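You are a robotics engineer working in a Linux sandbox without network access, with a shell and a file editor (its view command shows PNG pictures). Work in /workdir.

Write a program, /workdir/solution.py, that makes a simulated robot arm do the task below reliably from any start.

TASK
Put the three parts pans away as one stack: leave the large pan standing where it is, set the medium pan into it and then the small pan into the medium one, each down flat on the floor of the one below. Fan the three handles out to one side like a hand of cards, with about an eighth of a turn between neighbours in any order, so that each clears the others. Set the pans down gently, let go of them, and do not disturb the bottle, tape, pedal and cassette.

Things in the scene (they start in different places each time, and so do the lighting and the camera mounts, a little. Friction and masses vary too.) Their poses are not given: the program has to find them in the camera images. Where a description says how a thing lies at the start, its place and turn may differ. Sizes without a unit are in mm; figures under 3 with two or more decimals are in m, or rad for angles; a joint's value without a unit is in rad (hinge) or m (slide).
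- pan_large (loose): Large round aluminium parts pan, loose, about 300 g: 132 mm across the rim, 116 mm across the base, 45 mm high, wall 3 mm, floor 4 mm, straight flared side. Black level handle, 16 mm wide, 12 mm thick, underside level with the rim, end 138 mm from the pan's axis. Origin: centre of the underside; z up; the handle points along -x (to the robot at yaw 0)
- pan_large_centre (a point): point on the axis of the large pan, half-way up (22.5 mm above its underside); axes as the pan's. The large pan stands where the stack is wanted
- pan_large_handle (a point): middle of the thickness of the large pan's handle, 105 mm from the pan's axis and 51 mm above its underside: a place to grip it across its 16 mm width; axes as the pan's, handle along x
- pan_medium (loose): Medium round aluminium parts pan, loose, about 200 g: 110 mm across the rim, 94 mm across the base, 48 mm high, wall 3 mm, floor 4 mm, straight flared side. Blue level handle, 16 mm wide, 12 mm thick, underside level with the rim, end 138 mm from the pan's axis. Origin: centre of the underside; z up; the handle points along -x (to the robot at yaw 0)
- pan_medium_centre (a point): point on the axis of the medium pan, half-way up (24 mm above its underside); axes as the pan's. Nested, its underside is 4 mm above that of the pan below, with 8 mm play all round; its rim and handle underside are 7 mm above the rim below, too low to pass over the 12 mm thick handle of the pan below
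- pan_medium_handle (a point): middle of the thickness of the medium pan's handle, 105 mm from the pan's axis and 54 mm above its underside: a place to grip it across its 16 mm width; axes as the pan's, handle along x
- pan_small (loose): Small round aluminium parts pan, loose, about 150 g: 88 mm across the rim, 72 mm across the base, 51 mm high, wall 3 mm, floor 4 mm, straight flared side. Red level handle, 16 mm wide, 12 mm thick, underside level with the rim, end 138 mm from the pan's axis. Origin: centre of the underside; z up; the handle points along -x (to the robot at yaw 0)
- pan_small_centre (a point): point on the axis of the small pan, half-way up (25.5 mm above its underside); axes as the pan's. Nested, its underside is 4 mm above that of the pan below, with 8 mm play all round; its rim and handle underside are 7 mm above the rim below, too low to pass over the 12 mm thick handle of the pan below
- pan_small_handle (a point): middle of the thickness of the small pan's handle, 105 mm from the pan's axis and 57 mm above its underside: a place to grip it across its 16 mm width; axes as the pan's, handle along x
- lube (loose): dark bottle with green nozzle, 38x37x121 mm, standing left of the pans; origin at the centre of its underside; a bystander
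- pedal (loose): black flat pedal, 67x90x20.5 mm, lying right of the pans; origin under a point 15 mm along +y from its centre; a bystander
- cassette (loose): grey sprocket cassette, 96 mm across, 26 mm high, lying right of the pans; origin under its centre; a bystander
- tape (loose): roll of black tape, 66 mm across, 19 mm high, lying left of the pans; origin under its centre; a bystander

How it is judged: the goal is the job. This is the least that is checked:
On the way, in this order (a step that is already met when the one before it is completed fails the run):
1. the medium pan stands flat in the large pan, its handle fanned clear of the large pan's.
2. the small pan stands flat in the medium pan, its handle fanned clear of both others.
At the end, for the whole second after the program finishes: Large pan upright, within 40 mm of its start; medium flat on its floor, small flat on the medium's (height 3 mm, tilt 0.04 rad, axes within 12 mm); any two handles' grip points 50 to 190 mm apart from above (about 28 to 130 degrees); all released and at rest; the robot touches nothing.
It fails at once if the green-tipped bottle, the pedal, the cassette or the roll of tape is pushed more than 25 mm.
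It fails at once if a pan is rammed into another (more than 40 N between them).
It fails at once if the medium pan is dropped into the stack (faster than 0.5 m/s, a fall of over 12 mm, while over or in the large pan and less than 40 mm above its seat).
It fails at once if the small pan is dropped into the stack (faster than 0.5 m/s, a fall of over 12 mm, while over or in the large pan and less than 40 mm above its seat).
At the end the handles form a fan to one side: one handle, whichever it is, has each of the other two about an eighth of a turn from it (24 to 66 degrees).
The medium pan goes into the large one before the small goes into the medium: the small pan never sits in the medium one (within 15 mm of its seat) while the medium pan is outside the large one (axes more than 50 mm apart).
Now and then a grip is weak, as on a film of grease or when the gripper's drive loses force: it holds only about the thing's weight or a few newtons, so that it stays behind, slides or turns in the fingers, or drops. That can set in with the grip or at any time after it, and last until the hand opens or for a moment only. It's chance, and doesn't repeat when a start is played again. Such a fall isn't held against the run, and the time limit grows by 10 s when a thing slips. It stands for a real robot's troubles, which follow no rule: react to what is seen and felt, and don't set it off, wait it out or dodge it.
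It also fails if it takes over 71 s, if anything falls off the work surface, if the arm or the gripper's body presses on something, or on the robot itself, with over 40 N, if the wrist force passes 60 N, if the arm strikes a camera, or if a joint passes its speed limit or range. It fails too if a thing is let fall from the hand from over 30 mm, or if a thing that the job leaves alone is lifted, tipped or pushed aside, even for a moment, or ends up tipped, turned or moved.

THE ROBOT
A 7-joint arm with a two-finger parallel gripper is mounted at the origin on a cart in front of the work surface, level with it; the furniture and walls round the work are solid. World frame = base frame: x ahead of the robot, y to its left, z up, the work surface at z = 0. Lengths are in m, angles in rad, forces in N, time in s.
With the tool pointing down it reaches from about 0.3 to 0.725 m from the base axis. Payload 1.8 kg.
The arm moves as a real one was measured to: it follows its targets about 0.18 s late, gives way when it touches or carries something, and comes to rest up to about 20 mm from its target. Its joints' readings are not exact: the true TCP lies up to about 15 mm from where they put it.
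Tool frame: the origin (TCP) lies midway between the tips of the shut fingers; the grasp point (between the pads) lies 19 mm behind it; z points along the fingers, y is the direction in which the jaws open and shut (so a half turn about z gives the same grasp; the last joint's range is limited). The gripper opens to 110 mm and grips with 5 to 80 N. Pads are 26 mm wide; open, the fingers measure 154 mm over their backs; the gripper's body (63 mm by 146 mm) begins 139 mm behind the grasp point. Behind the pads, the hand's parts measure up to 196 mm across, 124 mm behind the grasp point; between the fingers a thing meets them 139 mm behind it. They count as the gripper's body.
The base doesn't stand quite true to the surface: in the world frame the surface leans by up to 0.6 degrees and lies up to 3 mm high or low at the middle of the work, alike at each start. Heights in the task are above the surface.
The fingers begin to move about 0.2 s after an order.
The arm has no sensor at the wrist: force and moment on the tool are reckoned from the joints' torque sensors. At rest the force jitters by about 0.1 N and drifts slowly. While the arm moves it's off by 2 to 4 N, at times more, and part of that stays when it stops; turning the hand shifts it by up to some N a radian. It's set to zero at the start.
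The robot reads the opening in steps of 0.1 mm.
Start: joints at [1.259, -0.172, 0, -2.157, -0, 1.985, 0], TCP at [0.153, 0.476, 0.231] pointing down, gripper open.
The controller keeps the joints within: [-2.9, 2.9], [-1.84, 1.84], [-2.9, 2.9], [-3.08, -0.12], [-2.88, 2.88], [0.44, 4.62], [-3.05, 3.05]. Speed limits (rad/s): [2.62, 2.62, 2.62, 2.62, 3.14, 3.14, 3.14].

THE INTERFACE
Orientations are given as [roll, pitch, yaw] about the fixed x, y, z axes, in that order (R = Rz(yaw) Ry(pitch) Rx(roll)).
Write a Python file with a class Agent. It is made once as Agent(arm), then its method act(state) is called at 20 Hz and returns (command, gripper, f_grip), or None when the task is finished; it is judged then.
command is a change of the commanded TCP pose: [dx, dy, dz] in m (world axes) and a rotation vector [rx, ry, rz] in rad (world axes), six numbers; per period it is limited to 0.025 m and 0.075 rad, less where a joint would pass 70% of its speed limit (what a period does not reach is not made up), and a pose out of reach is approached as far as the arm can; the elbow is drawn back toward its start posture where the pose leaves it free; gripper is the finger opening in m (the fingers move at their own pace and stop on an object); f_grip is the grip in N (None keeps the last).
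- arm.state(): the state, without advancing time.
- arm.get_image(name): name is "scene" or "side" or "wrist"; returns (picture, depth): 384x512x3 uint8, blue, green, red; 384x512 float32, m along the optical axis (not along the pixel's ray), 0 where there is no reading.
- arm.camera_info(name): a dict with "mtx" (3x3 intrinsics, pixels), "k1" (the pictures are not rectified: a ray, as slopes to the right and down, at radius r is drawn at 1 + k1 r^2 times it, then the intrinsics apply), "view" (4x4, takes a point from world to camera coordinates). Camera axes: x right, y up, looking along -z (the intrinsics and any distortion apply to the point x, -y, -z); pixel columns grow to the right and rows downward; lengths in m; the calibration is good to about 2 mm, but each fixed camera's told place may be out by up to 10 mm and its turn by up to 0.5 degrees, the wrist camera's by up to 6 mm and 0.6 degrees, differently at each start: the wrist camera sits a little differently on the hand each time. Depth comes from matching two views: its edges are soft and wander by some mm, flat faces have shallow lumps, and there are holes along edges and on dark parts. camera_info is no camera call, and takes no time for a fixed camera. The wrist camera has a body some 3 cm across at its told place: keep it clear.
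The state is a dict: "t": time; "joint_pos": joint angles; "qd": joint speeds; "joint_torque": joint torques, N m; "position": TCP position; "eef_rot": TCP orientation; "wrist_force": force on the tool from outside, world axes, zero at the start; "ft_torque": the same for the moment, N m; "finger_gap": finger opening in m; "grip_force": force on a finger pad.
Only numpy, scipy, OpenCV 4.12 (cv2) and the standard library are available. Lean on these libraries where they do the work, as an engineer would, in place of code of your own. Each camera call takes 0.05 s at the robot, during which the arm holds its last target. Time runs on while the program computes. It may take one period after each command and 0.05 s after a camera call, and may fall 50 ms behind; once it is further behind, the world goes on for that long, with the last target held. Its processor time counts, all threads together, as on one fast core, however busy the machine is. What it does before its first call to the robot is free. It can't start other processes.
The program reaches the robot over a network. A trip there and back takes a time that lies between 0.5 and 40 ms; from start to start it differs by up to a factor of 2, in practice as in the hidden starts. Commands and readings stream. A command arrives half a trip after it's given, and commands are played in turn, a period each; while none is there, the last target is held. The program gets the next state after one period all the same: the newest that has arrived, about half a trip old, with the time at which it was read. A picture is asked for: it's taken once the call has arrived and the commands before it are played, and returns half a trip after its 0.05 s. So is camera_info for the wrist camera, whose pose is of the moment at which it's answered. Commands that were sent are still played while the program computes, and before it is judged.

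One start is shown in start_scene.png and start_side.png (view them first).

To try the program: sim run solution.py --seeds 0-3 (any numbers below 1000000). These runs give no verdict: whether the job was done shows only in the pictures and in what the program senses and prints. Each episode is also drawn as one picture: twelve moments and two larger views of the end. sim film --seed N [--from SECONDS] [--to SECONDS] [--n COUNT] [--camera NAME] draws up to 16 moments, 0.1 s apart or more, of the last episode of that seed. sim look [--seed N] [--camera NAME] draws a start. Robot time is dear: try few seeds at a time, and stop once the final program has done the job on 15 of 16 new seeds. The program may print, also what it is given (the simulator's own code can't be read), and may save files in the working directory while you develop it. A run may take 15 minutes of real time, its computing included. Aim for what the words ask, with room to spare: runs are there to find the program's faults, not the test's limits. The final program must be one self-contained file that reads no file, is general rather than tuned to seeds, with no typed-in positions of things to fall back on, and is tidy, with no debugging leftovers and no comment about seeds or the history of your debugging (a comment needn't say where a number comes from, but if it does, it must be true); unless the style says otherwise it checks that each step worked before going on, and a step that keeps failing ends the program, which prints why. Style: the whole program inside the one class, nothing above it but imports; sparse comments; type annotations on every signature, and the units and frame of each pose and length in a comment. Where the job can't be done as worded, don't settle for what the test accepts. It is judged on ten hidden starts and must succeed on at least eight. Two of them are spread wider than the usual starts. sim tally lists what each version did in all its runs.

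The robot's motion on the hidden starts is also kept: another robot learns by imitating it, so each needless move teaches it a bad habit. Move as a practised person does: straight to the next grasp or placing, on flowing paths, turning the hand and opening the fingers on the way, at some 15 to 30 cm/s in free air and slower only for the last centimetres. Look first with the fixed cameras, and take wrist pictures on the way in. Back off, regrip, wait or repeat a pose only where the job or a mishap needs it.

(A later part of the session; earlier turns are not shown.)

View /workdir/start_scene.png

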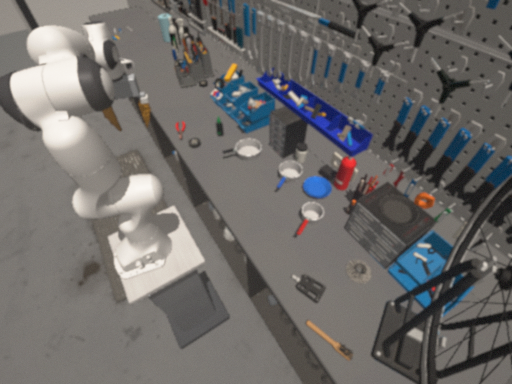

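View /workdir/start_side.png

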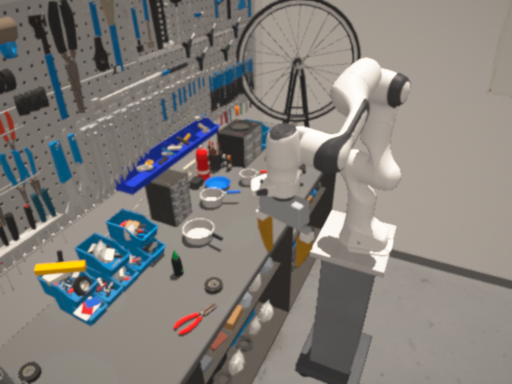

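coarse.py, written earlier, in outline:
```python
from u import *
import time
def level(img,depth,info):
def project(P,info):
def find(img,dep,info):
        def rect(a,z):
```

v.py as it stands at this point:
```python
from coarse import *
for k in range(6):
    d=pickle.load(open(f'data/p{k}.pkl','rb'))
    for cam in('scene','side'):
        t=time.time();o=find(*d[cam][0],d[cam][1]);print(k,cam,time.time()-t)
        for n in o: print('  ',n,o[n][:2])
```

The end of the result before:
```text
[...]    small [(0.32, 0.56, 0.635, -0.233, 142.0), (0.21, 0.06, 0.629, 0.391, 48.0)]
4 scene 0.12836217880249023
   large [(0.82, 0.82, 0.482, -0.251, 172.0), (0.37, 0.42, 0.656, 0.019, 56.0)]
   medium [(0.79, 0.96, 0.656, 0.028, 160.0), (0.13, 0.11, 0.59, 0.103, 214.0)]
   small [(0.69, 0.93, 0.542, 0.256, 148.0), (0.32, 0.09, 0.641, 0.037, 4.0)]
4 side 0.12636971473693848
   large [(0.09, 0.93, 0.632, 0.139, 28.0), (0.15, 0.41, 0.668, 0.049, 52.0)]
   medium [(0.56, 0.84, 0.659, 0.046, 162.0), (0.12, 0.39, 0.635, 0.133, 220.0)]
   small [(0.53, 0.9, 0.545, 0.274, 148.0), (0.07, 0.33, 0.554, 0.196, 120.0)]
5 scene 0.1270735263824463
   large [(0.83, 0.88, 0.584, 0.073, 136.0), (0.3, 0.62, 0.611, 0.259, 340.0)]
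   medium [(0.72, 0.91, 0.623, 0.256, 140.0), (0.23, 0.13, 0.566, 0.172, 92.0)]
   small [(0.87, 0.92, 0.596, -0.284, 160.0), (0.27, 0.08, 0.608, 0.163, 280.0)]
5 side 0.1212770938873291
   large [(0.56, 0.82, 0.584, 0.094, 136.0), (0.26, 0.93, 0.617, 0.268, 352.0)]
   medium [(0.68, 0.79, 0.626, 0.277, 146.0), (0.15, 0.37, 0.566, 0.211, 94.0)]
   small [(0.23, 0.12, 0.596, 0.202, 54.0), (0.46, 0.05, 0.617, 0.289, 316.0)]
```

```bash
cd /workdir; cat > exp1.py <<'E'
import numpy as np, pickle, sys, os
sys.path.insert(0,'/workdir')
from coarse import *
from scipy.spatial.transform import Rotation as Ro
class Agent:
    def __init__(s, arm):
        s.arm=arm; s.g=s.run(); s.log=[]; s.pics=[]; s.open=.11; s.f=40
    def act(s, st):
        s.st=st
        c=next(s.g,None)
        if c is None:
            pickle.dump((s.log,s.pics),open(f'/workdir/data/e_{abs(s.id):.3f}.pkl','wb')); print(s.id); return None
        s.log.append((st,s.p.copy(),s.yaw,s.open))
        return c,s.open,s.f
    def pic(s,tag):
        t0=s.arm.state(); im=s.arm.get_image('wrist'); t1=s.arm.state(); info=s.arm.camera_info('wrist'); t2=s.arm.state()
        s.pics.append((tag,im,info,t0,t1,t2))
    def move(s,p,yaw,T,pics=()):
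        p0=s.p.copy();y0=s.yaw;n=int(T*20)
        for i in range(1,n+1):
            u=i/n;u=u**3*(10-15*u+6*u*u)
            q=p0+(np.array(p)-p0)*u;y=y0+(yaw-y0)*u
            c=np.r_[q-s.p,0,0,y-s.yaw];s.p=q;s.yaw=y
            yield c
            if i in [int(n*a) for a in pics]: s.pic('mv')
    def wait(s,T):
        for i in range(int(T*20)): yield np.zeros(6)
    def run(s):
        s.p=s.st['position'].copy();s.yaw=s.st['eef_rot'][2]
        o=find(*s.arm.get_image('scene'),s.arm.camera_info('scene')); s.pic('start')
        print({n:o[n][0] for n in o})
        _,_,x,y,a=o['medium'][0];a=np.radians(a);s.id=y
        g=np.array([x+.09*np.cos(a),y+.09*np.sin(a)]);yaw=a-np.pi
        s.open=.06
        yield from s.move([*g,.14],yaw,3.5,(.6,.7,.8))
        yield from s.wait(1); s.pic('hover')
        e=np.r_[g,.14]-s.st['position']; print('err',e)
        yield from s.move(np.r_[g,.035]+e,yaw,1.2,(.5,))
        yield from s.wait(1); s.pic('down'); print('err',np.r_[g,.035]-s.st['position'])
        s.open=0
        yield from s.wait(1.5); s.pic('closed')
        yield from s.move(s.p+[0,0,.09],yaw,1)
        yield from s.wait(1); s.pic('lifted')
        _,_,x,y,a=o['large'][0];a=np.radians(a);a+=np.pi/4*(1 if a<np.pi else -1)
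        g=np.array([x+.09*np.cos(a),y+.09*np.sin(a)]);yaw=a-np.pi
        yield from s.move([*g,s.p[2]],yaw,3,(.6,.7,.8))
        yield from s.wait(1); s.pic('over');e=np.r_[g,s.p[2]]-s.st['position']; print('err',e)
        for d in ([.002,0,0],[.002,0,0],[0,.002,0],[0,.002,0],[-.004,-.004,0]):
            yield from s.move(s.p+d,yaw,.1)
            yield from s.wait(.5)
        yield from s.move(s.p+[e[0],e[1],-.045],yaw,1)
        yield from s.wait(.5); s.pic('in')
        f0=s.st['wrist_force'][2]
        for i in range(80):
            yield from s.move(s.p+[0,0,-.001],yaw,.05)
            if s.st['wrist_force'][2]-f0>10: break
        yield from s.wait(.5); s.pic('touch')
        s.open=.04
        yield from s.wait(1); s.pic('rel')
        yield from s.move(s.p+[0,0,.09],yaw,1)
        yield from s.wait(.5); s.pic('end')
E
sim run exp1.py --seeds 0-1; ls data pics
```

```text
seed 0: ran (28.02 s, 0.15 s of it while the program computed)
  peaks (forces smoothed over 0.04 s; joint_speed as a share of its limit): {'wrist_N': 9.13, 'joint_speed': 0.21}
  printed:
    {'large': (0.78, 0.82, 0.545, -0.305, 134.0), 'medium': (0.76, 0.89, 0.578, 0.322, 188.0), 'small': (0.86, 0.96, 0.614, -0.041, 134.0)}
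    err [0.00573958 0.00669352 0.00154323]
    err [-0.0043831  -0.00196035  0.001219  ]
    err [ 0.00453846 -0.00154116  0.0079074 ]
    0.322
seed 1: ran (27.75 s, 0.19 s of it while the program computed)
  peaks (forces smoothed over 0.04 s; joint_speed as a share of its limit): {'wrist_N': 7.76, 'joint_speed': 0.3}
  printed:
    {'large': (0.65, 0.87, 0.515, 0.355, 220.0), 'medium': (0.86, 0.89, 0.596, -0.296, 152.0), 'small': (0.72, 0.94, 0.587, 0.091, 170.0)}
    err [ 9.49471816e-05 -1.66695953e-03  4.64093477e-03]
    err [ 0.00227841 -0.00023707 -0.00129406]
    err [0.00121325 0.00194507 0.00812976]
    -0.296
seed 0 drawn, picture: /workdir/pics/film_8_0.png
seed 1 drawn, picture: /workdir/pics/film_8_1.png
2 run
data:
e_0.296.pkl
e_0.322.pkl
p0.pkl
p1.pkl
p2.pkl
p3.pkl
p4.pkl
p5.pkl

pics:
film_8_0.png
film_8_1.png
```

```bash
cd /workdir; cat > v.py <<'E'
from coarse import *
for f,o in (('0.322','a'),('0.296','b')):
    log,pics=pickle.load(open(f'data/e_{f}.pkl','rb'))
    ims=[]
    for tag,(im,d),info,t0,t1,t2 in pics:
        im=im.copy();cv2.putText(im,tag,(5,20),0,.7,(0,255,0),2);ims.append(im)
        print(tag,round(t0['t'],3),round(t1['t'],3),round(t2['t'],3))
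    ims=ims[1:17]
    ims+= [ims[0]*0]*(16-len(ims))
    cv2.imwrite(o+'.png',np.vstack([np.hstack(ims[i:i+4]) for i in range(0,16,4)]))
np.set_printoptions(precision=1,suppress=True,linewidth=200)
for st,p,yaw,op in log[::3]:
    print(f"{st['t']:.2f}",p*1000,(st['position']-p)*1000,np.degrees([(st['eef_rot'][0])%(2*np.pi)-np.pi,st['eef_rot'][1],st['eef_rot'][2]-yaw]),st['wrist_force'],st['ft_torque']*100,round(st['finger_gap']*1000,1),round(st['grip_force'],1))
E
python3 v.py
```

View /workdir/a.png

View /workdir/pics/film_8_1.png

```text
start 0.208 0.267 0.283
mv 2.383 2.45 2.467
mv 2.817 2.883 2.9
mv 3.25 3.317 3.325
hover 5.025 5.092 5.108
mv 5.708 5.767 5.783
down 7.383 7.45 7.467
closed 8.967 9.033 9.05
lifted 11.05 11.117 11.125
mv 12.925 12.992 13.008
mv 13.308 13.367 13.383
mv 13.683 13.75 13.767
over 15.367 15.433 15.45
in 19.95 20.017 20.025
touch 23.975 24.042 24.058
rel 25.058 25.125 25.133
end 26.633 26.7 26.717
start 0.2 0.258 0.275
mv 2.375 2.442 2.45
mv 2.8 2.867 2.883
mv 3.233 3.3 3.317
hover 5.017 5.083 5.092
mv 5.692 5.758 5.767
down 7.367 7.433 7.45
closed 8.95 9.008 9.025
lifted 11.025 11.092 11.1
mv 12.9 12.967 12.983
mv 13.283 13.35 13.367
mv 13.667 13.733 13.742
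over 15.342 15.408 15.425
in 19.925 19.992 20.008
touch 23.658 23.725 23.733
rel 24.733 24.8 24.808
end 26.308 26.375 26.392
0.00 [153.4 475.8 229.2] [-0.  0.  0.] [-0.   0.2  0. ] [0. 0. 0.] [ 0.6 -1.3  0.4] 110.5 0.0
0.42 [154.  474.6 229.1] [-0.6  1.2  0.2] [-0.   0.2  0.2] [-0.1  0.1 -0.1] [ 0.7 -0.5  1.5] 110.5 0.0
0.57 [156.5 469.6 228.5] [-3.1  6.2  0.8] [-0.   0.2  0.9] [ 0.  -0.1  0.2] [1.  1.1 0.3] 90.6 0.0
0.72 [161.8 458.8 227.2] [-7.7 16.4  1.7] [0.  0.2 2.2] [-0.5  0.1 -0.3] [1.9 4.5 3. ] 61.6 0.0
0.88 [170.6 441.1 225. ] [-12.9  30.    1.3] [0.1 0.6 4.1] [-1.1  1.3  0.1] [11.   5.3  7.8] 60.1 0.0
1.02 [183.2 415.8 221.9] [-18.   43.9   0.7] [0.2 1.1 6.1] [-1.   1.6  0.5] [20.4 -1.   8. ] 60.0 0.0
1.18 [199.6 382.9 217.9] [-23.6  57.2   2. ] [0.4 1.5 7.8] [-0.1  2.1  0.4] [19.7 -1.9  4.6] 60.0 0.0
1.32 [219.6 342.7 213. ] [-28.3  69.    4.5] [0.3 1.8 9.5] [-0.7  1.6  1.1] [23.4 -5.8  5. ] 60.0 0.0
1.48 [242.8 296.1 207.3] [-31.9  78.7   7.2] [ 0.2  2.  11. ] [-0.7  1.   0.6] [15.  -0.   5.4] 60.0 0.0
1.62 [268.6 244.2 200.9] [-34.6  86.    9.3] [-0.   2.1 12.3] [-0.9  0.9  0.4] [16.1 -1.5  4. ] 60.0 0.0
1.77 [296.4 188.5 194.1] [-36.6  90.6  10.9] [-0.1  2.1 13.3] [-2.   0.5 -0.2] [10.7  4.5  8.7] 60.0 0.0
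1.93 [325.2 130.6 187. ] [-39.1  91.9  12. ] [-0.2  2.  13.9] [-1.5  0.2  0.9] [10.7 -8.4  6.3] 60.0 0.0
2.08 [354.4  72.  179.9] [-42.2  91.1  13. ] [-0.1  1.8 14. ] [-2.5 -0.7 -0.7] [-2.9  6.3  0.6] 60.0 0.0
2.23 [382.9  14.6 172.8] [-44.8  90.2  13.8] [ 0.   1.2 13.3] [-2.2  0.5  0.1] [-0.7 -2.1  5.8] 60.0 0.0
2.38 [410.1 -39.9 166.2] [-48.4  89.5  13.5] [ 0.5  0.3 12.4] [-3.7  0.6 -0.2] [-5.8  9.7  5.5] 60.0 0.0
2.60 [435.1 -90.2 160. ] [-45.5  70.4   9.7] [ 1.1 -0.1  9.5] [-5.1  0.1 -1.1] [-11.9  25.8   0.4] 60.0 0.0
2.75 [ 457.3 -134.8  154.6] [-48.5  79.   11.3] [ 0.6 -0.3 10.5] [-5.1  1.8 -0.8] [10.  26.7 -3.8] 60.0 0.0
2.98 [ 476.2 -172.6  149.9] [-35.5  50.8   9.4] [ 0.5 -0.3  6.7] [-5.6 -1.1  0.3] [-35.9  11.4 -11.6] 60.0 0.0
3.13 [ 491.3 -203.1  146.2] [-37.   55.    7.9] [0.3 0.1 6.8] [-5.9  2.5  0.2] [ 6.8 18.2 -7.5] 60.0 0.0
3.37 [ 502.6 -225.8  143.4] [-24.3  33.6   6. ] [0.3 0.2 3.5] [-6.1  1.5  0.6] [-12.    6.7 -14.8] 60.0 0.0
3.52 [ 510.2 -241.1  141.5] [-22.3  27.6   3.3] [-0.2  0.2  3.2] [-5.5  3.  -0.4] [ 5.6 18.1 -8.5] 60.0 0.0
3.67 [ 514.5 -249.7  140.5] [-17.3  20.6   1.6] [-0.4  0.   2.1] [-5.8  2.6 -0.3] [  6.2  14.6 -15.4] 60.0 0.0
3.82 [ 516.3 -253.2  140.1] [-11.2   9.6   0.2] [-0.6 -0.2  0.9] [-5.9  3.3 -1.5] [ 12.4  24.2 -13. ] 60.0 0.0
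3.97 [ 516.5 -253.7  140. ] [-6.6  1.2 -1.7] [-0.8 -0.3  0.1] [-6.   2.7 -0. ] [  2.2  16.7 -18.7] 60.0 0.0
4.12 [ 516.5 -253.7  140. ] [-4.2 -1.7 -3. ] [-0.9 -0.4 -0. ] [-6.5  3.1 -0.5] [  9.8  19.5 -19.3] 60.0 0.0
4.27 [ 516.5 -253.7  140. ] [-2.9 -1.  -3.3] [-0.7 -0.4  0. ] [-6.9  3.1 -0.5] [ 11.4  21.7 -19.9] 60.0 0.0
4.42 [ 516.5 -253.7  140. ] [-2.  -0.3 -3.5] [-0.6 -0.4  0.1] [-7.   3.  -0.6] [ 12.7  25.4 -23.8] 60.0 0.0
4.57 [ 516.5 -253.7  140. ] [-1.5  0.2 -3.8] [-0.4 -0.3  0.1] [-7.1  2.9 -1. ] [ 10.6  25.2 -23.9] 60.0 0.0
4.72 [ 516.5 -253.7  140. ] [-1.   0.6 -4.2] [-0.2 -0.3  0.1] [-7.3  2.9 -0.8] [ 11.6  24.9 -24. ] 60.0 0.0
4.87 [ 516.5 -253.7  140. ] [-0.6  1.2 -4.4] [-0.1 -0.3  0.1] [-6.8  2.6 -0.5] [  7.6  22.5 -23.9] 60.0 0.0
5.02 [ 516.5 -253.7  139.9] [-0.1  1.7 -4.6] [ 0.1 -0.3  0.1] [-7.   2.5 -0.4] [  4.   23.9 -26.3] 60.0 0.0
5.24 [ 516.5 -253.8  136.4] [ 0.4  2.2 -1.3] [ 0.3 -0.2  0.1] [-7.3  2.6 -0. ] [  4.6  21.  -25.8] 60.0 0.0
5.39 [ 516.5 -254.   124.7] [ 0.5  2.9 10.1] [ 0.4 -0.2  0.1] [-7.   2.7  0.1] [  2.2  21.7 -24.7] 60.0 0.0
5.54 [ 516.6 -254.3  105.2] [-0.1  3.8 27.4] [0.4 0.  0.1] [-6.4  2.7  1. ] [  1.2  17.7 -22.9] 60.0 0.0
5.69 [ 516.6 -254.7   82. ] [-1.4  3.7 40.8] [0.3 0.4 0.1] [-7.   2.4  1.5] [  0.3  15.8 -24. ] 60.0 0.0
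5.92 [ 516.6 -255.1   60.7] [-2.8  1.5 32.3] [-0.3  0.7  0.1] [-7.   2.3  0.3] [  2.5  16.6 -24.6] 60.0 0.0
6.07 [ 516.6 -255.3   46.1] [-2.7  0.3 28.7] [-0.7  0.7  0.1] [-6.1  2.4  0.5] [ -0.4   9.8 -22.7] 60.0 0.0
6.22 [ 516.6 -255.4   40.2] [-3.5 -0.6 16.4] [-0.9  0.8  0.1] [-7.1  2.4 -0. ] [  3.5  15.3 -27.2] 60.0 0.0
6.37 [ 516.6 -255.4   39.6] [-4.3 -1.   3.3] [-1.1  1.   0.1] [-7.4  2.2 -0.9] [  6.2  16.3 -28.8] 60.0 0.0
6.52 [ 516.6 -255.4   39.6] [-4.3 -0.9 -2. ] [-1.   1.1  0.1] [-6.9  2.3 -0.3] [  3.   12.6 -25.3] 60.0 0.0
6.67 [ 516.6 -255.4   39.6] [-3.8 -0.5 -2.3] [-0.8  1.   0.1] [-6.6  2.5  0.6] [  4.6  10.8 -23.5] 60.0 0.0
6.82 [ 516.6 -255.4   39.6] [-3.4 -0.1 -2.6] [-0.7  1.   0. ] [-6.6  2.6  0.2] [  4.   12.6 -22.8] 60.0 0.0
6.97 [ 516.6 -255.4   39.6] [-3.1  0.5 -2.8] [-0.5  1.   0. ] [-6.2  2.6  0.4] [  3.7  13.  -20.2] 60.0 0.0
7.12 [ 516.6 -255.4   39.6] [-2.8  1.1 -3. ] [-0.4  1.   0. ] [-6.6  2.4  0.4] [  2.6  12.7 -21.3] 60.0 0.0
7.27 [ 516.6 -255.4   39.6] [-2.5  1.6 -3.2] [-0.2  1.   0. ] [-6.4  2.2  0.3] [  1.   12.5 -25.3] 60.0 0.0
7.50 [ 516.6 -255.4   39.6] [-2.2  2.3 -3.5] [-0.  1. -0.] [-6.8  2.4  0.4] [ -0.6  14.4 -27.5] 60.0 0.0
7.65 [ 516.6 -255.4   39.6] [-2.   2.5 -3.6] [ 0.1  1.1 -0. ] [-6.6  2.1  0.3] [ -1.8  13.3 -26.7] 60.0 0.0
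7.80 [ 516.6 -255.4   39.6] [-1.9  2.9 -3.7] [ 0.1  1.1 -0. ] [-6.7  2.4  0.7] [  4.2  10.1 -23.9] 21.1 0.0
7.95 [ 516.6 -255.4   39.6] [-1.8  2.7 -3.8] [0.2 1.  0.1] [-7.   2.2  2.3] [  3.7  31.4 -27. ] 13.6 39.9
8.10 [ 516.6 -255.4   39.6] [-1.9  2.7 -3.8] [0.2 1.1 0.1] [-6.8  2.1  2.4] [ -1.8  29.1 -24.9] 13.6 39.9
8.25 [ 516.6 -255.4   39.6] [-1.9  2.6 -3.8] [0.2 1.1 0.2] [-6.7  2.2  2.2] [ -2.4  28.4 -25.6] 13.6 39.9
8.40 [ 516.6 -255.4   39.6] [-2.   2.5 -3.8] [0.2 1.1 0.3] [-6.6  2.2  2.4] [ -2.7  30.4 -25.6] 13.6 39.9
8.55 [ 516.6 -255.4   39.6] [-2.   2.5 -3.8] [0.2 1.1 0.4] [-6.7  2.3  2.6] [ -6.9  29.4 -25.9] 13.6 39.9
8.70 [ 516.6 -255.4   39.6] [-2.   2.4 -3.8] [0.2 1.1 0.4] [-7.   2.3  2.5] [ -5.7  29.1 -27. ] 13.6 39.9
8.85 [ 516.6 -255.4   39.6] [-2.1  2.4 -3.8] [0.2 1.1 0.5] [-6.8  2.3  2.4] [ -7.4  28.3 -27.2] 13.6 39.9
9.07 [ 516.6 -255.4   40.4] [-2.1  2.3 -4.6] [0.3 1.1 0.6] [-7.   2.1  2.4] [ -7.2  32.4 -27.1] 13.6 39.9
9.22 [ 516.6 -255.4   49. ] [ -2.1   2.3 -13.1] [0.3 1.1 0.6] [-6.6  2.1  1.9] [-12.4  23.7 -26.2] 13.6 39.9
9.38 [ 516.6 -255.4   68.2] [ -2.    2.1 -31.8] [0.2 1.  0.7] [-7.   1.6 -0.5] [-11.1  29.2 -29.2] 13.6 39.9
9.53 [ 516.6 -255.4   93. ] [  0.4   1.1 -51.3] [0.3 0.5 0.8] [-6.3  2.1 -2.8] [  5.3  28.7 -22.4] 13.6 40.0
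9.68 [ 516.6 -255.4  115. ] [  2.    1.2 -56.8] [0.3 0.4 0.9] [-5.6  2.5 -2.8] [  6.5  31.5 -17.4] 13.6 40.0
9.82 [ 516.6 -255.4  127.2] [  3.4   1.2 -42.7] [0.4 0.3 0.9] [-6.7  1.9 -1.8] [  6.7  32.7 -26.2] 13.6 40.0
9.97 [ 516.6 -255.4  129.6] [  4.1   1.1 -20.6] [ 0.5 -0.   0.9] [-6.9  1.6 -1.9] [  9.3  42.2 -30.3] 13.6 40.0
10.12 [ 516.6 -255.4  129.6] [ 3.7  1.2 -8.4] [ 0.6 -0.3  0.9] [-6.4  1.8 -0.9] [  5.7  38.  -24.7] 13.6 40.0
10.28 [ 516.6 -255.4  129.6] [ 3.2  1.4 -7.3] [ 0.5 -0.3  0.9] [-5.9  1.6 -2.4] [  6.6  40.3 -23. ] 13.6 40.0
10.43 [ 516.6 -255.4  129.6] [ 2.9  1.6 -7.4] [ 0.5 -0.2  0.9] [-5.7  1.7 -2. ] [  5.5  35.8 -22.5] 13.6 40.0
10.57 [ 516.6 -255.4  129.6] [ 2.9  1.7 -7.4] [ 0.5 -0.2  0.9] [-5.8  1.5 -1.9] [  6.5  37.6 -22.8] 13.6 40.0
10.72 [ 516.6 -255.4  129.6] [ 2.9  1.6 -7.4] [ 0.5 -0.2  0.9] [-5.6  1.4 -2.2] [  3.9  35.4 -21.9] 13.6 40.0
10.88 [ 516.6 -255.4  129.6] [ 2.9  1.6 -7.4] [ 0.5 -0.2  0.9] [-5.6  1.6 -2.1] [  5.1  33.9 -21.6] 13.6 40.0
11.03 [ 516.6 -255.4  129.6] [ 2.9  1.6 -7.4] [ 0.6 -0.2  0.9] [-5.4  1.7 -2. ] [  5.8  34.2 -22.1] 13.6 40.0
11.25 [ 516.4 -253.8  129.6] [ 3.1  0.  -7.5] [ 0.6 -0.2  0.8] [-5.6  1.5 -2. ] [  3.5  34.6 -21.6] 13.6 40.0
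11.40 [ 515.4 -247.2  129.6] [ 4.2 -6.3 -7.5] [ 0.6 -0.2  0.6] [-5.6  1.4 -1.8] [  1.7  35.1 -24.1] 13.6 40.0
11.55 [ 513.4 -233.5  129.6] [  6.9 -17.9  -7.6] [ 0.5 -0.1  0.2] [-5.4  1.1 -1.7] [ -1.7  34.1 -22.4] 13.6 40.0
11.70 [ 510.1 -211.2  129.6] [ 11.6 -33.3  -8.9] [ 0.6  0.  -0.4] [-5.8  0.2 -2.1] [ -7.3  31.2 -26.9] 13.6 40.0
11.85 [ 505.5 -180.1  129.6] [ 15.  -49.3 -11.5] [ 0.7  0.6 -1. ] [-5.9 -0.6 -2.1] [-17.   29.3 -30.5] 13.6 40.0
12.00 [ 499.7 -140.5  129.6] [ 17.2 -63.1 -12.4] [ 0.7  1.1 -1.6] [-5.4 -0.3 -2.6] [-15.7  27.7 -26.3] 13.6 40.0
12.15 [492.7 -93.7 129.6] [ 18.8 -73.2 -11.3] [ 0.7  1.7 -2.1] [-5.3  0.3 -2.1] [-14.6  22.9 -23. ] 13.6 40.0
12.30 [485.  -41.1 129.6] [ 19.1 -80.8  -9.6] [ 0.5  2.1 -2.4] [-5.6  1.  -0.6] [-13.5  13.8 -20.8] 13.6 40.0
12.45 [476.7  15.2 129.6] [ 18.9 -87.   -8.3] [ 0.1  2.2 -2.5] [-5.8  0.9 -1.1] [ -6.5  17.5 -20.5] 13.6 40.0
12.60 [468.1  73.  129.6] [ 17.8 -90.9  -7.5] [-0.4  2.1 -2.5] [-5.9  1.5 -1.1] [ -2.1  16.5 -15.9] 13.6 40.0
12.75 [459.7 130.1 129.6] [ 15.7 -90.4  -6.9] [-0.7  1.9 -2.4] [-6.6  1.2 -1.6] [  5.5  21.  -20.4] 13.6 40.0
12.90 [451.7 184.1 129.6] [ 12.8 -86.9  -6.1] [-0.8  1.7 -2.3] [-4.4  1.9 -2.2] [13.8 23.5 -8.7] 13.6 40.0
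13.13 [444.5 233.1 129.6] [  1.9 -64.6  -6.3] [-1.   1.1 -1.3] [-5.7  1.6 -1.4] [ 22.6  26.9 -16.1] 13.6 40.0
13.28 [438.3 275.2 129.6] [  0.4 -77.5  -5.1] [-1.   0.9 -1.8] [-4.7  0.3 -1.4] [-13.3  19.   -6.8] 13.6 40.0
13.52 [433.3 309.2 129.6] [ -4.8 -51.1  -2.8] [-0.2  0.7 -1.1] [-5.3  2.6 -1.1] [22.9 28.4 -5.7] 13.6 40.0
13.67 [429.5 334.5 129.6] [ -3.5 -50.3  -3.5] [-0.1  0.5 -1. ] [-4.4  0.5 -1.8] [-0.8 23.3 -8.8] 13.6 40.0
13.89 [427.1 351.  129.6] [ -4.3 -28.1  -4.9] [ 0.3  0.4 -0.3] [-5.6  1.9 -3. ] [18.4 39.1 -7.3] 13.6 40.0
14.04 [425.8 359.7 129.6] [ -3.8 -20.9  -6.1] [0.4 0.3 0.1] [-4.8  0.9 -2.1] [ 2.7 27.3 -8.7] 13.6 40.0
14.19 [425.4 362.6 129.6] [-4.4 -9.5 -6.5] [0.7 0.3 0.5] [-4.6  1.5 -1.8] [10.4 27.3 -5.1] 13.6 40.0
14.34 [425.3 362.8 129.6] [-4.8 -1.2 -7. ] [0.8 0.3 0.8] [-5.5  1.4 -1.9] [ 10.3  28.3 -11.5] 13.6 40.0
14.49 [425.3 362.8 129.6] [-4.   0.4 -7.5] [0.8 0.3 0.8] [-5.5  0.9 -1.8] [ 4.4 29.7 -9.6] 13.6 40.0
14.64 [425.3 362.8 129.6] [-2.8 -0.7 -7.6] [0.7 0.2 0.7] [-5.6  1.3 -2. ] [ 3.3 29.3 -6.7] 13.6 40.0
14.79 [425.3 362.8 129.6] [-2.1 -1.3 -7.7] [0.7 0.2 0.6] [-5.3  1.1 -2.1] [ 3.1 29.7 -7.6] 13.6 40.0
14.94 [425.3 362.8 129.6] [-1.9 -1.5 -7.9] [0.6 0.1 0.6] [-5.7  1.5 -2.1] [ 3.7 30.2 -4.4] 13.6 40.0
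15.09 [425.3 362.8 129.6] [-1.7 -1.5 -8. ] [0.5 0.1 0.6] [-5.5  1.1 -1.9] [ 2.4 29.9 -6.8] 13.6 40.0
15.24 [425.3 362.8 129.6] [-1.4 -1.8 -8.1] [ 0.4 -0.   0.6] [-5.4  1.4 -2.1] [ 4.3 30.9 -6.6] 13.6 40.0
15.47 [427.3 362.8 129.6] [-3.  -2.1 -8.2] [ 0.4 -0.1  0.6] [-5.5  1.  -2.2] [ 4.6 31.2 -8. ] 13.6 40.0
15.62 [427.3 362.8 129.6] [-2.6 -2.3 -8.1] [ 0.3 -0.1  0.6] [-5.6  1.  -2.5] [ 6.7 33.9 -8.8] 13.6 40.0
15.78 [427.3 362.8 129.6] [-1.3 -2.8 -7.5] [ 0.3 -0.2  0.5] [-5.6  1.2 -2.4] [ 5.2 33.4 -6.1] 13.6 40.0
15.93 [427.3 362.8 129.6] [-0.7 -3.1 -7.3] [ 0.3 -0.3  0.5] [-6.2  1.4 -2.7] [ 6.4 35.5 -8.8] 13.6 40.0
16.07 [429.3 362.8 129.6] [-2.6 -3.2 -7.4] [ 0.2 -0.3  0.5] [-6.1  1.2 -2.4] [  5.8  35.6 -10.6] 13.6 40.0
16.23 [429.3 362.8 129.6] [-2.3 -3.4 -7.4] [ 0.2 -0.3  0.5] [-6.6  1.2 -2.2] [ 7.1 37.3 -9.8] 13.6 40.0
16.38 [429.3 362.8 129.6] [-1.  -3.6 -7.2] [ 0.2 -0.4  0.4] [-6.2  0.8 -1.9] [  4.2  35.6 -11.9] 13.6 40.0
16.52 [429.3 362.8 129.6] [-0.3 -3.8 -7.2] [ 0.1 -0.4  0.3] [-6.3  1.  -2.4] [  6.9  35.6 -10.8] 13.6 40.0
16.68 [429.3 364.8 129.6] [-0.2 -5.9 -7.3] [ 0.1 -0.5  0.3] [-6.5  1.  -2.3] [  5.9  35.  -10.9] 13.6 40.0
16.82 [429.3 364.8 129.6] [-0.2 -5.6 -7.3] [ 0.  -0.5  0.4] [-6.6  0.6 -2.1] [  4.2  35.2 -12.9] 13.6 40.0
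16.98 [429.3 364.8 129.6] [-0.2 -4.5 -7.2] [ 0.  -0.5  0.5] [-6.4  0.9 -2.3] [  8.   34.7 -11.1] 13.6 40.0
17.12 [429.3 364.8 129.6] [-0.  -4.1 -7.2] [ 0.  -0.6  0.5] [-6.5  1.  -1.9] [  6.2  33.9 -12.9] 13.6 40.0
17.27 [429.3 366.8 129.6] [ 0.2 -6.3 -7.3] [-0.  -0.6  0.5] [-6.6  1.1 -1.6] [  4.6  32.8 -11.2] 13.6 40.0
17.43 [429.3 366.8 129.6] [ 0.4 -6.3 -7.3] [-0.1 -0.6  0.5] [-6.3  0.8 -2.2] [  4.7  33.3 -12. ] 13.6 40.0
17.57 [429.3 366.8 129.6] [ 0.4 -5.1 -7.1] [-0.1 -0.6  0.6] [-6.4  1.  -2. ] [  7.5  35.5 -13.2] 13.6 40.0
17.73 [429.3 366.8 129.6] [ 0.5 -4.7 -7.2] [-0.1 -0.7  0.7] [-6.3  1.2 -2. ] [  9.8  34.3 -10.5] 13.6 40.0
17.88 [425.3 362.8 129.6] [ 4.7 -0.9 -7.3] [-0.1 -0.7  0.6] [-6.3  0.9 -2. ] [ 7.7 33.5 -9.3] 13.6 40.0
18.02 [425.3 362.8 129.6] [ 4.7 -1.4 -7.4] [-0.2 -0.7  0.6] [-6.2  1.3 -1.9] [ 8.2 34.  -8.5] 13.6 40.0
18.18 [425.3 362.8 129.6] [ 4.5 -2.  -7.6] [-0.3 -0.6  0.6] [-6.2  0.9 -1.8] [ 4.8 31.6 -9.2] 13.6 40.0
18.32 [425.3 362.8 129.6] [ 4.6 -2.1 -7.6] [-0.3 -0.6  0.5] [-6.2  1.  -1.6] [  4.6  32.7 -10.4] 13.6 40.0
18.48 [425.4 362.9 129.3] [ 4.5 -2.  -7.3] [-0.3 -0.6  0.5] [-6.2  0.9 -1.6] [  6.8  33.  -11.1] 13.6 40.0
18.62 [425.5 363.  125. ] [ 4.4 -2.2 -3. ] [-0.3 -0.6  0.5] [-6.2  0.8 -1.8] [  6.   32.2 -11. ] 13.6 40.0
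18.77 [425.7 363.5 115.4] [ 4.1 -2.7  6.5] [-0.3 -0.6  0.5] [-6.2  0.8 -1.6] [ 7.4 30.2 -9.7] 13.6 40.0
18.93 [426.1 364.  103. ] [ 2.8 -4.  16. ] [-0.5 -0.4  0.5] [-5.7  0.7 -0.5] [  6.1  21.  -14.3] 13.6 40.0
19.07 [426.4 364.5  92. ] [-0.6 -6.7 18.3] [-1.1  0.2  0.5] [-5.4 -0.3 -1.2] [  2.9  30.8 -18.5] 13.6 40.0
19.23 [426.5 364.7  85.8] [-1.7 -7.1 11.8] [-1.2  0.5  0.5] [-5.   0.2 -1.4] [  7.1  18.7 -12.8] 13.6 40.0
19.38 [426.6 364.8  84.6] [-1.9 -6.8  1.4] [-1.3  0.6  0.6] [-4.1  0.5 -2.3] [11.1 19.2 -7.1] 13.6 40.0
19.52 [426.6 364.8  84.6] [-1.8 -6.6 -4.7] [-1.4  0.8  0.6] [-4.4 -0.3 -2.5] [ 11.6  20.7 -13.6] 13.6 40.0
19.68 [426.6 364.8  84.6] [-1.6 -6.6 -5.5] [-1.4  0.7  0.6] [-4.7  0.1 -1.7] [ 12.   17.2 -16.2] 13.6 40.0
19.82 [426.6 364.8  84.6] [-1.5 -6.6 -5.5] [-1.4  0.7  0.6] [-4.8 -0.1 -1.8] [  8.8  21.4 -16.9] 13.6 40.0
20.06 [426.6 364.8  82.6] [-1.4 -6.7 -3.5] [-1.4  0.7  0.6] [-4.9 -0.  -1.7] [  9.2  23.1 -17.9] 13.6 40.0
20.21 [426.6 364.8  79.6] [-1.3 -6.6 -0.5] [-1.4  0.7  0.6] [-4.9 -0.3 -1.9] [  9.2  23.8 -15.6] 13.6 40.0
20.36 [426.6 364.8  76.6] [-0.9 -6.5  2.2] [-1.4  0.6  0.6] [-5.2  0.  -2. ] [ 11.2  25.3 -16.7] 13.6 40.0
20.51 [426.6 364.8  73.6] [-0.9 -6.5  3.1] [-1.3  0.5  0.6] [-4.6 -0.2 -2. ] [ 11.   25.6 -16.7] 13.6 40.0
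20.66 [426.6 364.8  70.6] [-1.  -6.6  2.8] [-1.4  0.5  0.6] [-4.5 -1.  -1.5] [  8.   20.  -21.2] 13.6 40.0
20.81 [426.6 364.8  67.6] [-1.1 -6.6  2.3] [-1.4  0.6  0.6] [-4.8 -1.  -1. ] [  4.   14.9 -21.3] 13.6 40.0
20.96 [426.6 364.8  64.6] [-1.  -6.6  2.2] [-1.4  0.6  0.6] [-4.9 -0.4 -1.6] [ 10.2  19.2 -17.3] 13.6 40.0
21.11 [426.6 364.8  61.6] [-1.  -6.5  2.3] [-1.4  0.6  0.6] [-4.9 -0.9 -1.4] [  9.   18.  -20.8] 13.6 40.0
21.26 [426.6 364.8  58.6] [-0.8 -6.1  2.5] [-1.3  0.5  0.6] [-4.4 -0.3 -1.6] [ 13.9  17.  -15.2] 13.6 40.0
21.41 [426.6 364.8  55.6] [-0.7 -5.7  2.7] [-1.3  0.5  0.6] [-4.5  0.  -1.3] [ 17.1  13.5 -14.7] 13.6 40.0
21.56 [426.6 364.8  52.6] [-0.5 -5.3  2.9] [-1.2  0.5  0.6] [-4.3  0.4 -0.9] [20.8 10.3 -9.4] 13.6 40.0
21.71 [426.6 364.8  49.6] [-0.4 -4.9  3.1] [-1.2  0.5  0.6] [-4.9  0.5 -1. ] [ 23.4  12.4 -11.2] 13.6 40.0
21.86 [426.6 364.8  46.6] [-0.2 -4.5  3.3] [-1.1  0.4  0.6] [-4.6  1.3 -0.6] [29.   8.6 -5.7] 13.6 40.0
22.01 [426.6 364.8  43.6] [-0.  -4.1  3.4] [-1.1  0.4  0.6] [-4.6  0.9 -1.3] [33.3 10.  -6.3] 13.6 40.0
22.16 [426.6 364.8  40.6] [ 0.1 -3.8  3.6] [-1.1  0.4  0.6] [-4.9  0.9 -0.6] [29.8 13.4 -7.6] 13.6 40.0
22.31 [426.6 364.8  37.6] [ 0.3 -3.7  4.9] [-1.   0.3  0.6] [-5.5  0.3  0.9] [ 17.5  13.3 -11.4] 13.6 39.9
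22.46 [426.6 364.8  34.6] [ 0.6 -3.6  7.2] [-1.   0.2  0.6] [-5.5  0.1  1.5] [ 17.4  13.4 -13.9] 13.6 39.9
22.61 [426.6 364.8  31.6] [ 0.7 -3.6  8.4] [-0.9  0.2  0.6] [-5.8  0.6  2.5] [ 15.1  15.5 -10.7] 13.6 40.0
22.76 [426.6 364.8  28.6] [ 1.  -3.5 10.3] [-0.9  0.1  0.6] [-6.1 -0.   5. ] [  0.4  30.7 -12.1] 13.6 40.0
22.91 [426.6 364.8  25.6] [ 1.3 -3.2 13.1] [-0.8  0.1  0.6] [-6.2  0.3  6. ] [-2.5 36.1 -9.6] 13.6 40.0
23.06 [426.6 364.8  22.6] [ 1.4 -2.9 15.4] [-0.7  0.   0.6] [-6.8  0.7  7.1] [-5.6 41.1 -9. ] 13.6 40.0
23.21 [426.6 364.8  21.6] [ 1.4 -2.4 15.2] [-0.7 -0.   0.6] [-6.6  0.8  8. ] [-7.6 44.6 -8.6] 13.6 40.0
23.36 [426.6 364.8  21.6] [ 1.4 -1.9 13.8] [-0.6 -0.1  0.7] [-6.7  0.8  8.4] [-10.5  43.9 -10.6] 13.6 40.0
23.51 [426.6 364.8  21.6] [ 1.4 -1.8 13.6] [-0.6 -0.1  0.7] [-6.7  0.6  8.9] [-10.4  46.9  -8.3] 13.6 40.0
23.66 [426.6 364.8  21.6] [ 1.4 -1.8 13.5] [-0.6 -0.1  0.7] [-6.6  0.2  8.6] [-10.4  45.9 -10.1] 13.6 40.0
23.88 [426.6 364.8  21.6] [ 1.4 -1.7 13.6] [-0.6 -0.1  0.7] [-6.6  0.6  8.7] [-9.7 45.9 -8.6] 13.6 40.0
24.03 [426.6 364.8  21.6] [ 1.2 -2.3 11.8] [-0.7 -0.   0.6] [-4.7  1.   1.5] [ 8.1  4.1 -6.4] 31.2 0.0
24.18 [426.6 364.8  21.6] [ 0.4 -4.6  4.1] [-0.9  0.2  0.5] [-5.4  1.   1. ] [ 5.   1.3 -9. ] 39.7 0.0
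24.33 [426.6 364.8  21.6] [ 0.  -5.4 -0.4] [-1.1  0.4  0.5] [-5.4  1.2  0.8] [ 5.6  1.5 -9.2] 40.0 0.0
24.48 [426.6 364.8  21.6] [-0.  -5.4 -0.8] [-1.1  0.4  0.5] [-5.4  1.3  0.8] [ 7.7  4.3 -7.1] 40.0 0.0
24.63 [426.6 364.8  21.6] [-0.  -5.2 -0.8] [-1.1  0.3  0.5] [-5.4  1.2  1.1] [ 7.8  5.2 -7.4] 40.0 0.0
24.86 [426.6 364.8  22.4] [-0.  -5.3 -1.6] [-1.1  0.3  0.5] [-5.4  1.   1.1] [ 7.1  2.5 -8.6] 40.0 0.0
25.01 [426.6 364.8  31. ] [ -0.   -5.3 -10.1] [-1.1  0.3  0.5] [-5.2  1.1  1. ] [ 7.9  4.2 -6.7] 40.0 0.0
25.16 [426.6 364.8  50.2] [  0.1  -5.2 -29.2] [-1.1  0.3  0.5] [-5.4  1.2  0.5] [ 7.7  4.8 -8.4] 40.0 0.0
25.31 [426.6 364.8  75. ] [  2.8  -3.  -48.3] [-0.7 -0.1  0.5] [-4.9  1.2 -0.4] [ 7.2  3.5 -6.5] 40.0 0.0
25.46 [426.6 364.8  97. ] [  5.8  -0.9 -52.3] [-0.4 -0.5  0.5] [-5.   0.9 -0.9] [ 7.7 11.8 -9.2] 40.0 0.0
25.61 [426.6 364.8 109.2] [  7.2  -0.2 -37.7] [-0.3 -0.6  0.4] [-4.5  1.   0.3] [ 7.2 10.8 -8.7] 40.0 0.0
25.76 [426.6 364.8 111.6] [  7.6   0.  -15.8] [-0.2 -0.9  0.4] [-4.1  1.   1. ] [ 8.1 12.8 -3.9] 40.0 0.0
25.91 [426.6 364.8 111.6] [ 7.  -0.3 -3.9] [ 0.  -1.1  0.4] [-5.3  1.6  0.4] [ 7.  21.6 -2.9] 40.0 0.0
26.06 [426.6 364.8 111.6] [ 6.7 -0.6 -2.7] [ 0.  -1.1  0.4] [-4.3  1.1 -0.4] [ 3.7 18.1 -4.6] 40.0 0.0
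26.21 [426.6 364.8 111.6] [ 6.6 -0.8 -2.7] [-0.  -1.1  0.4] [-4.4  1.3 -0.4] [ 5.7 18.5 -5.4] 40.0 0.0
```

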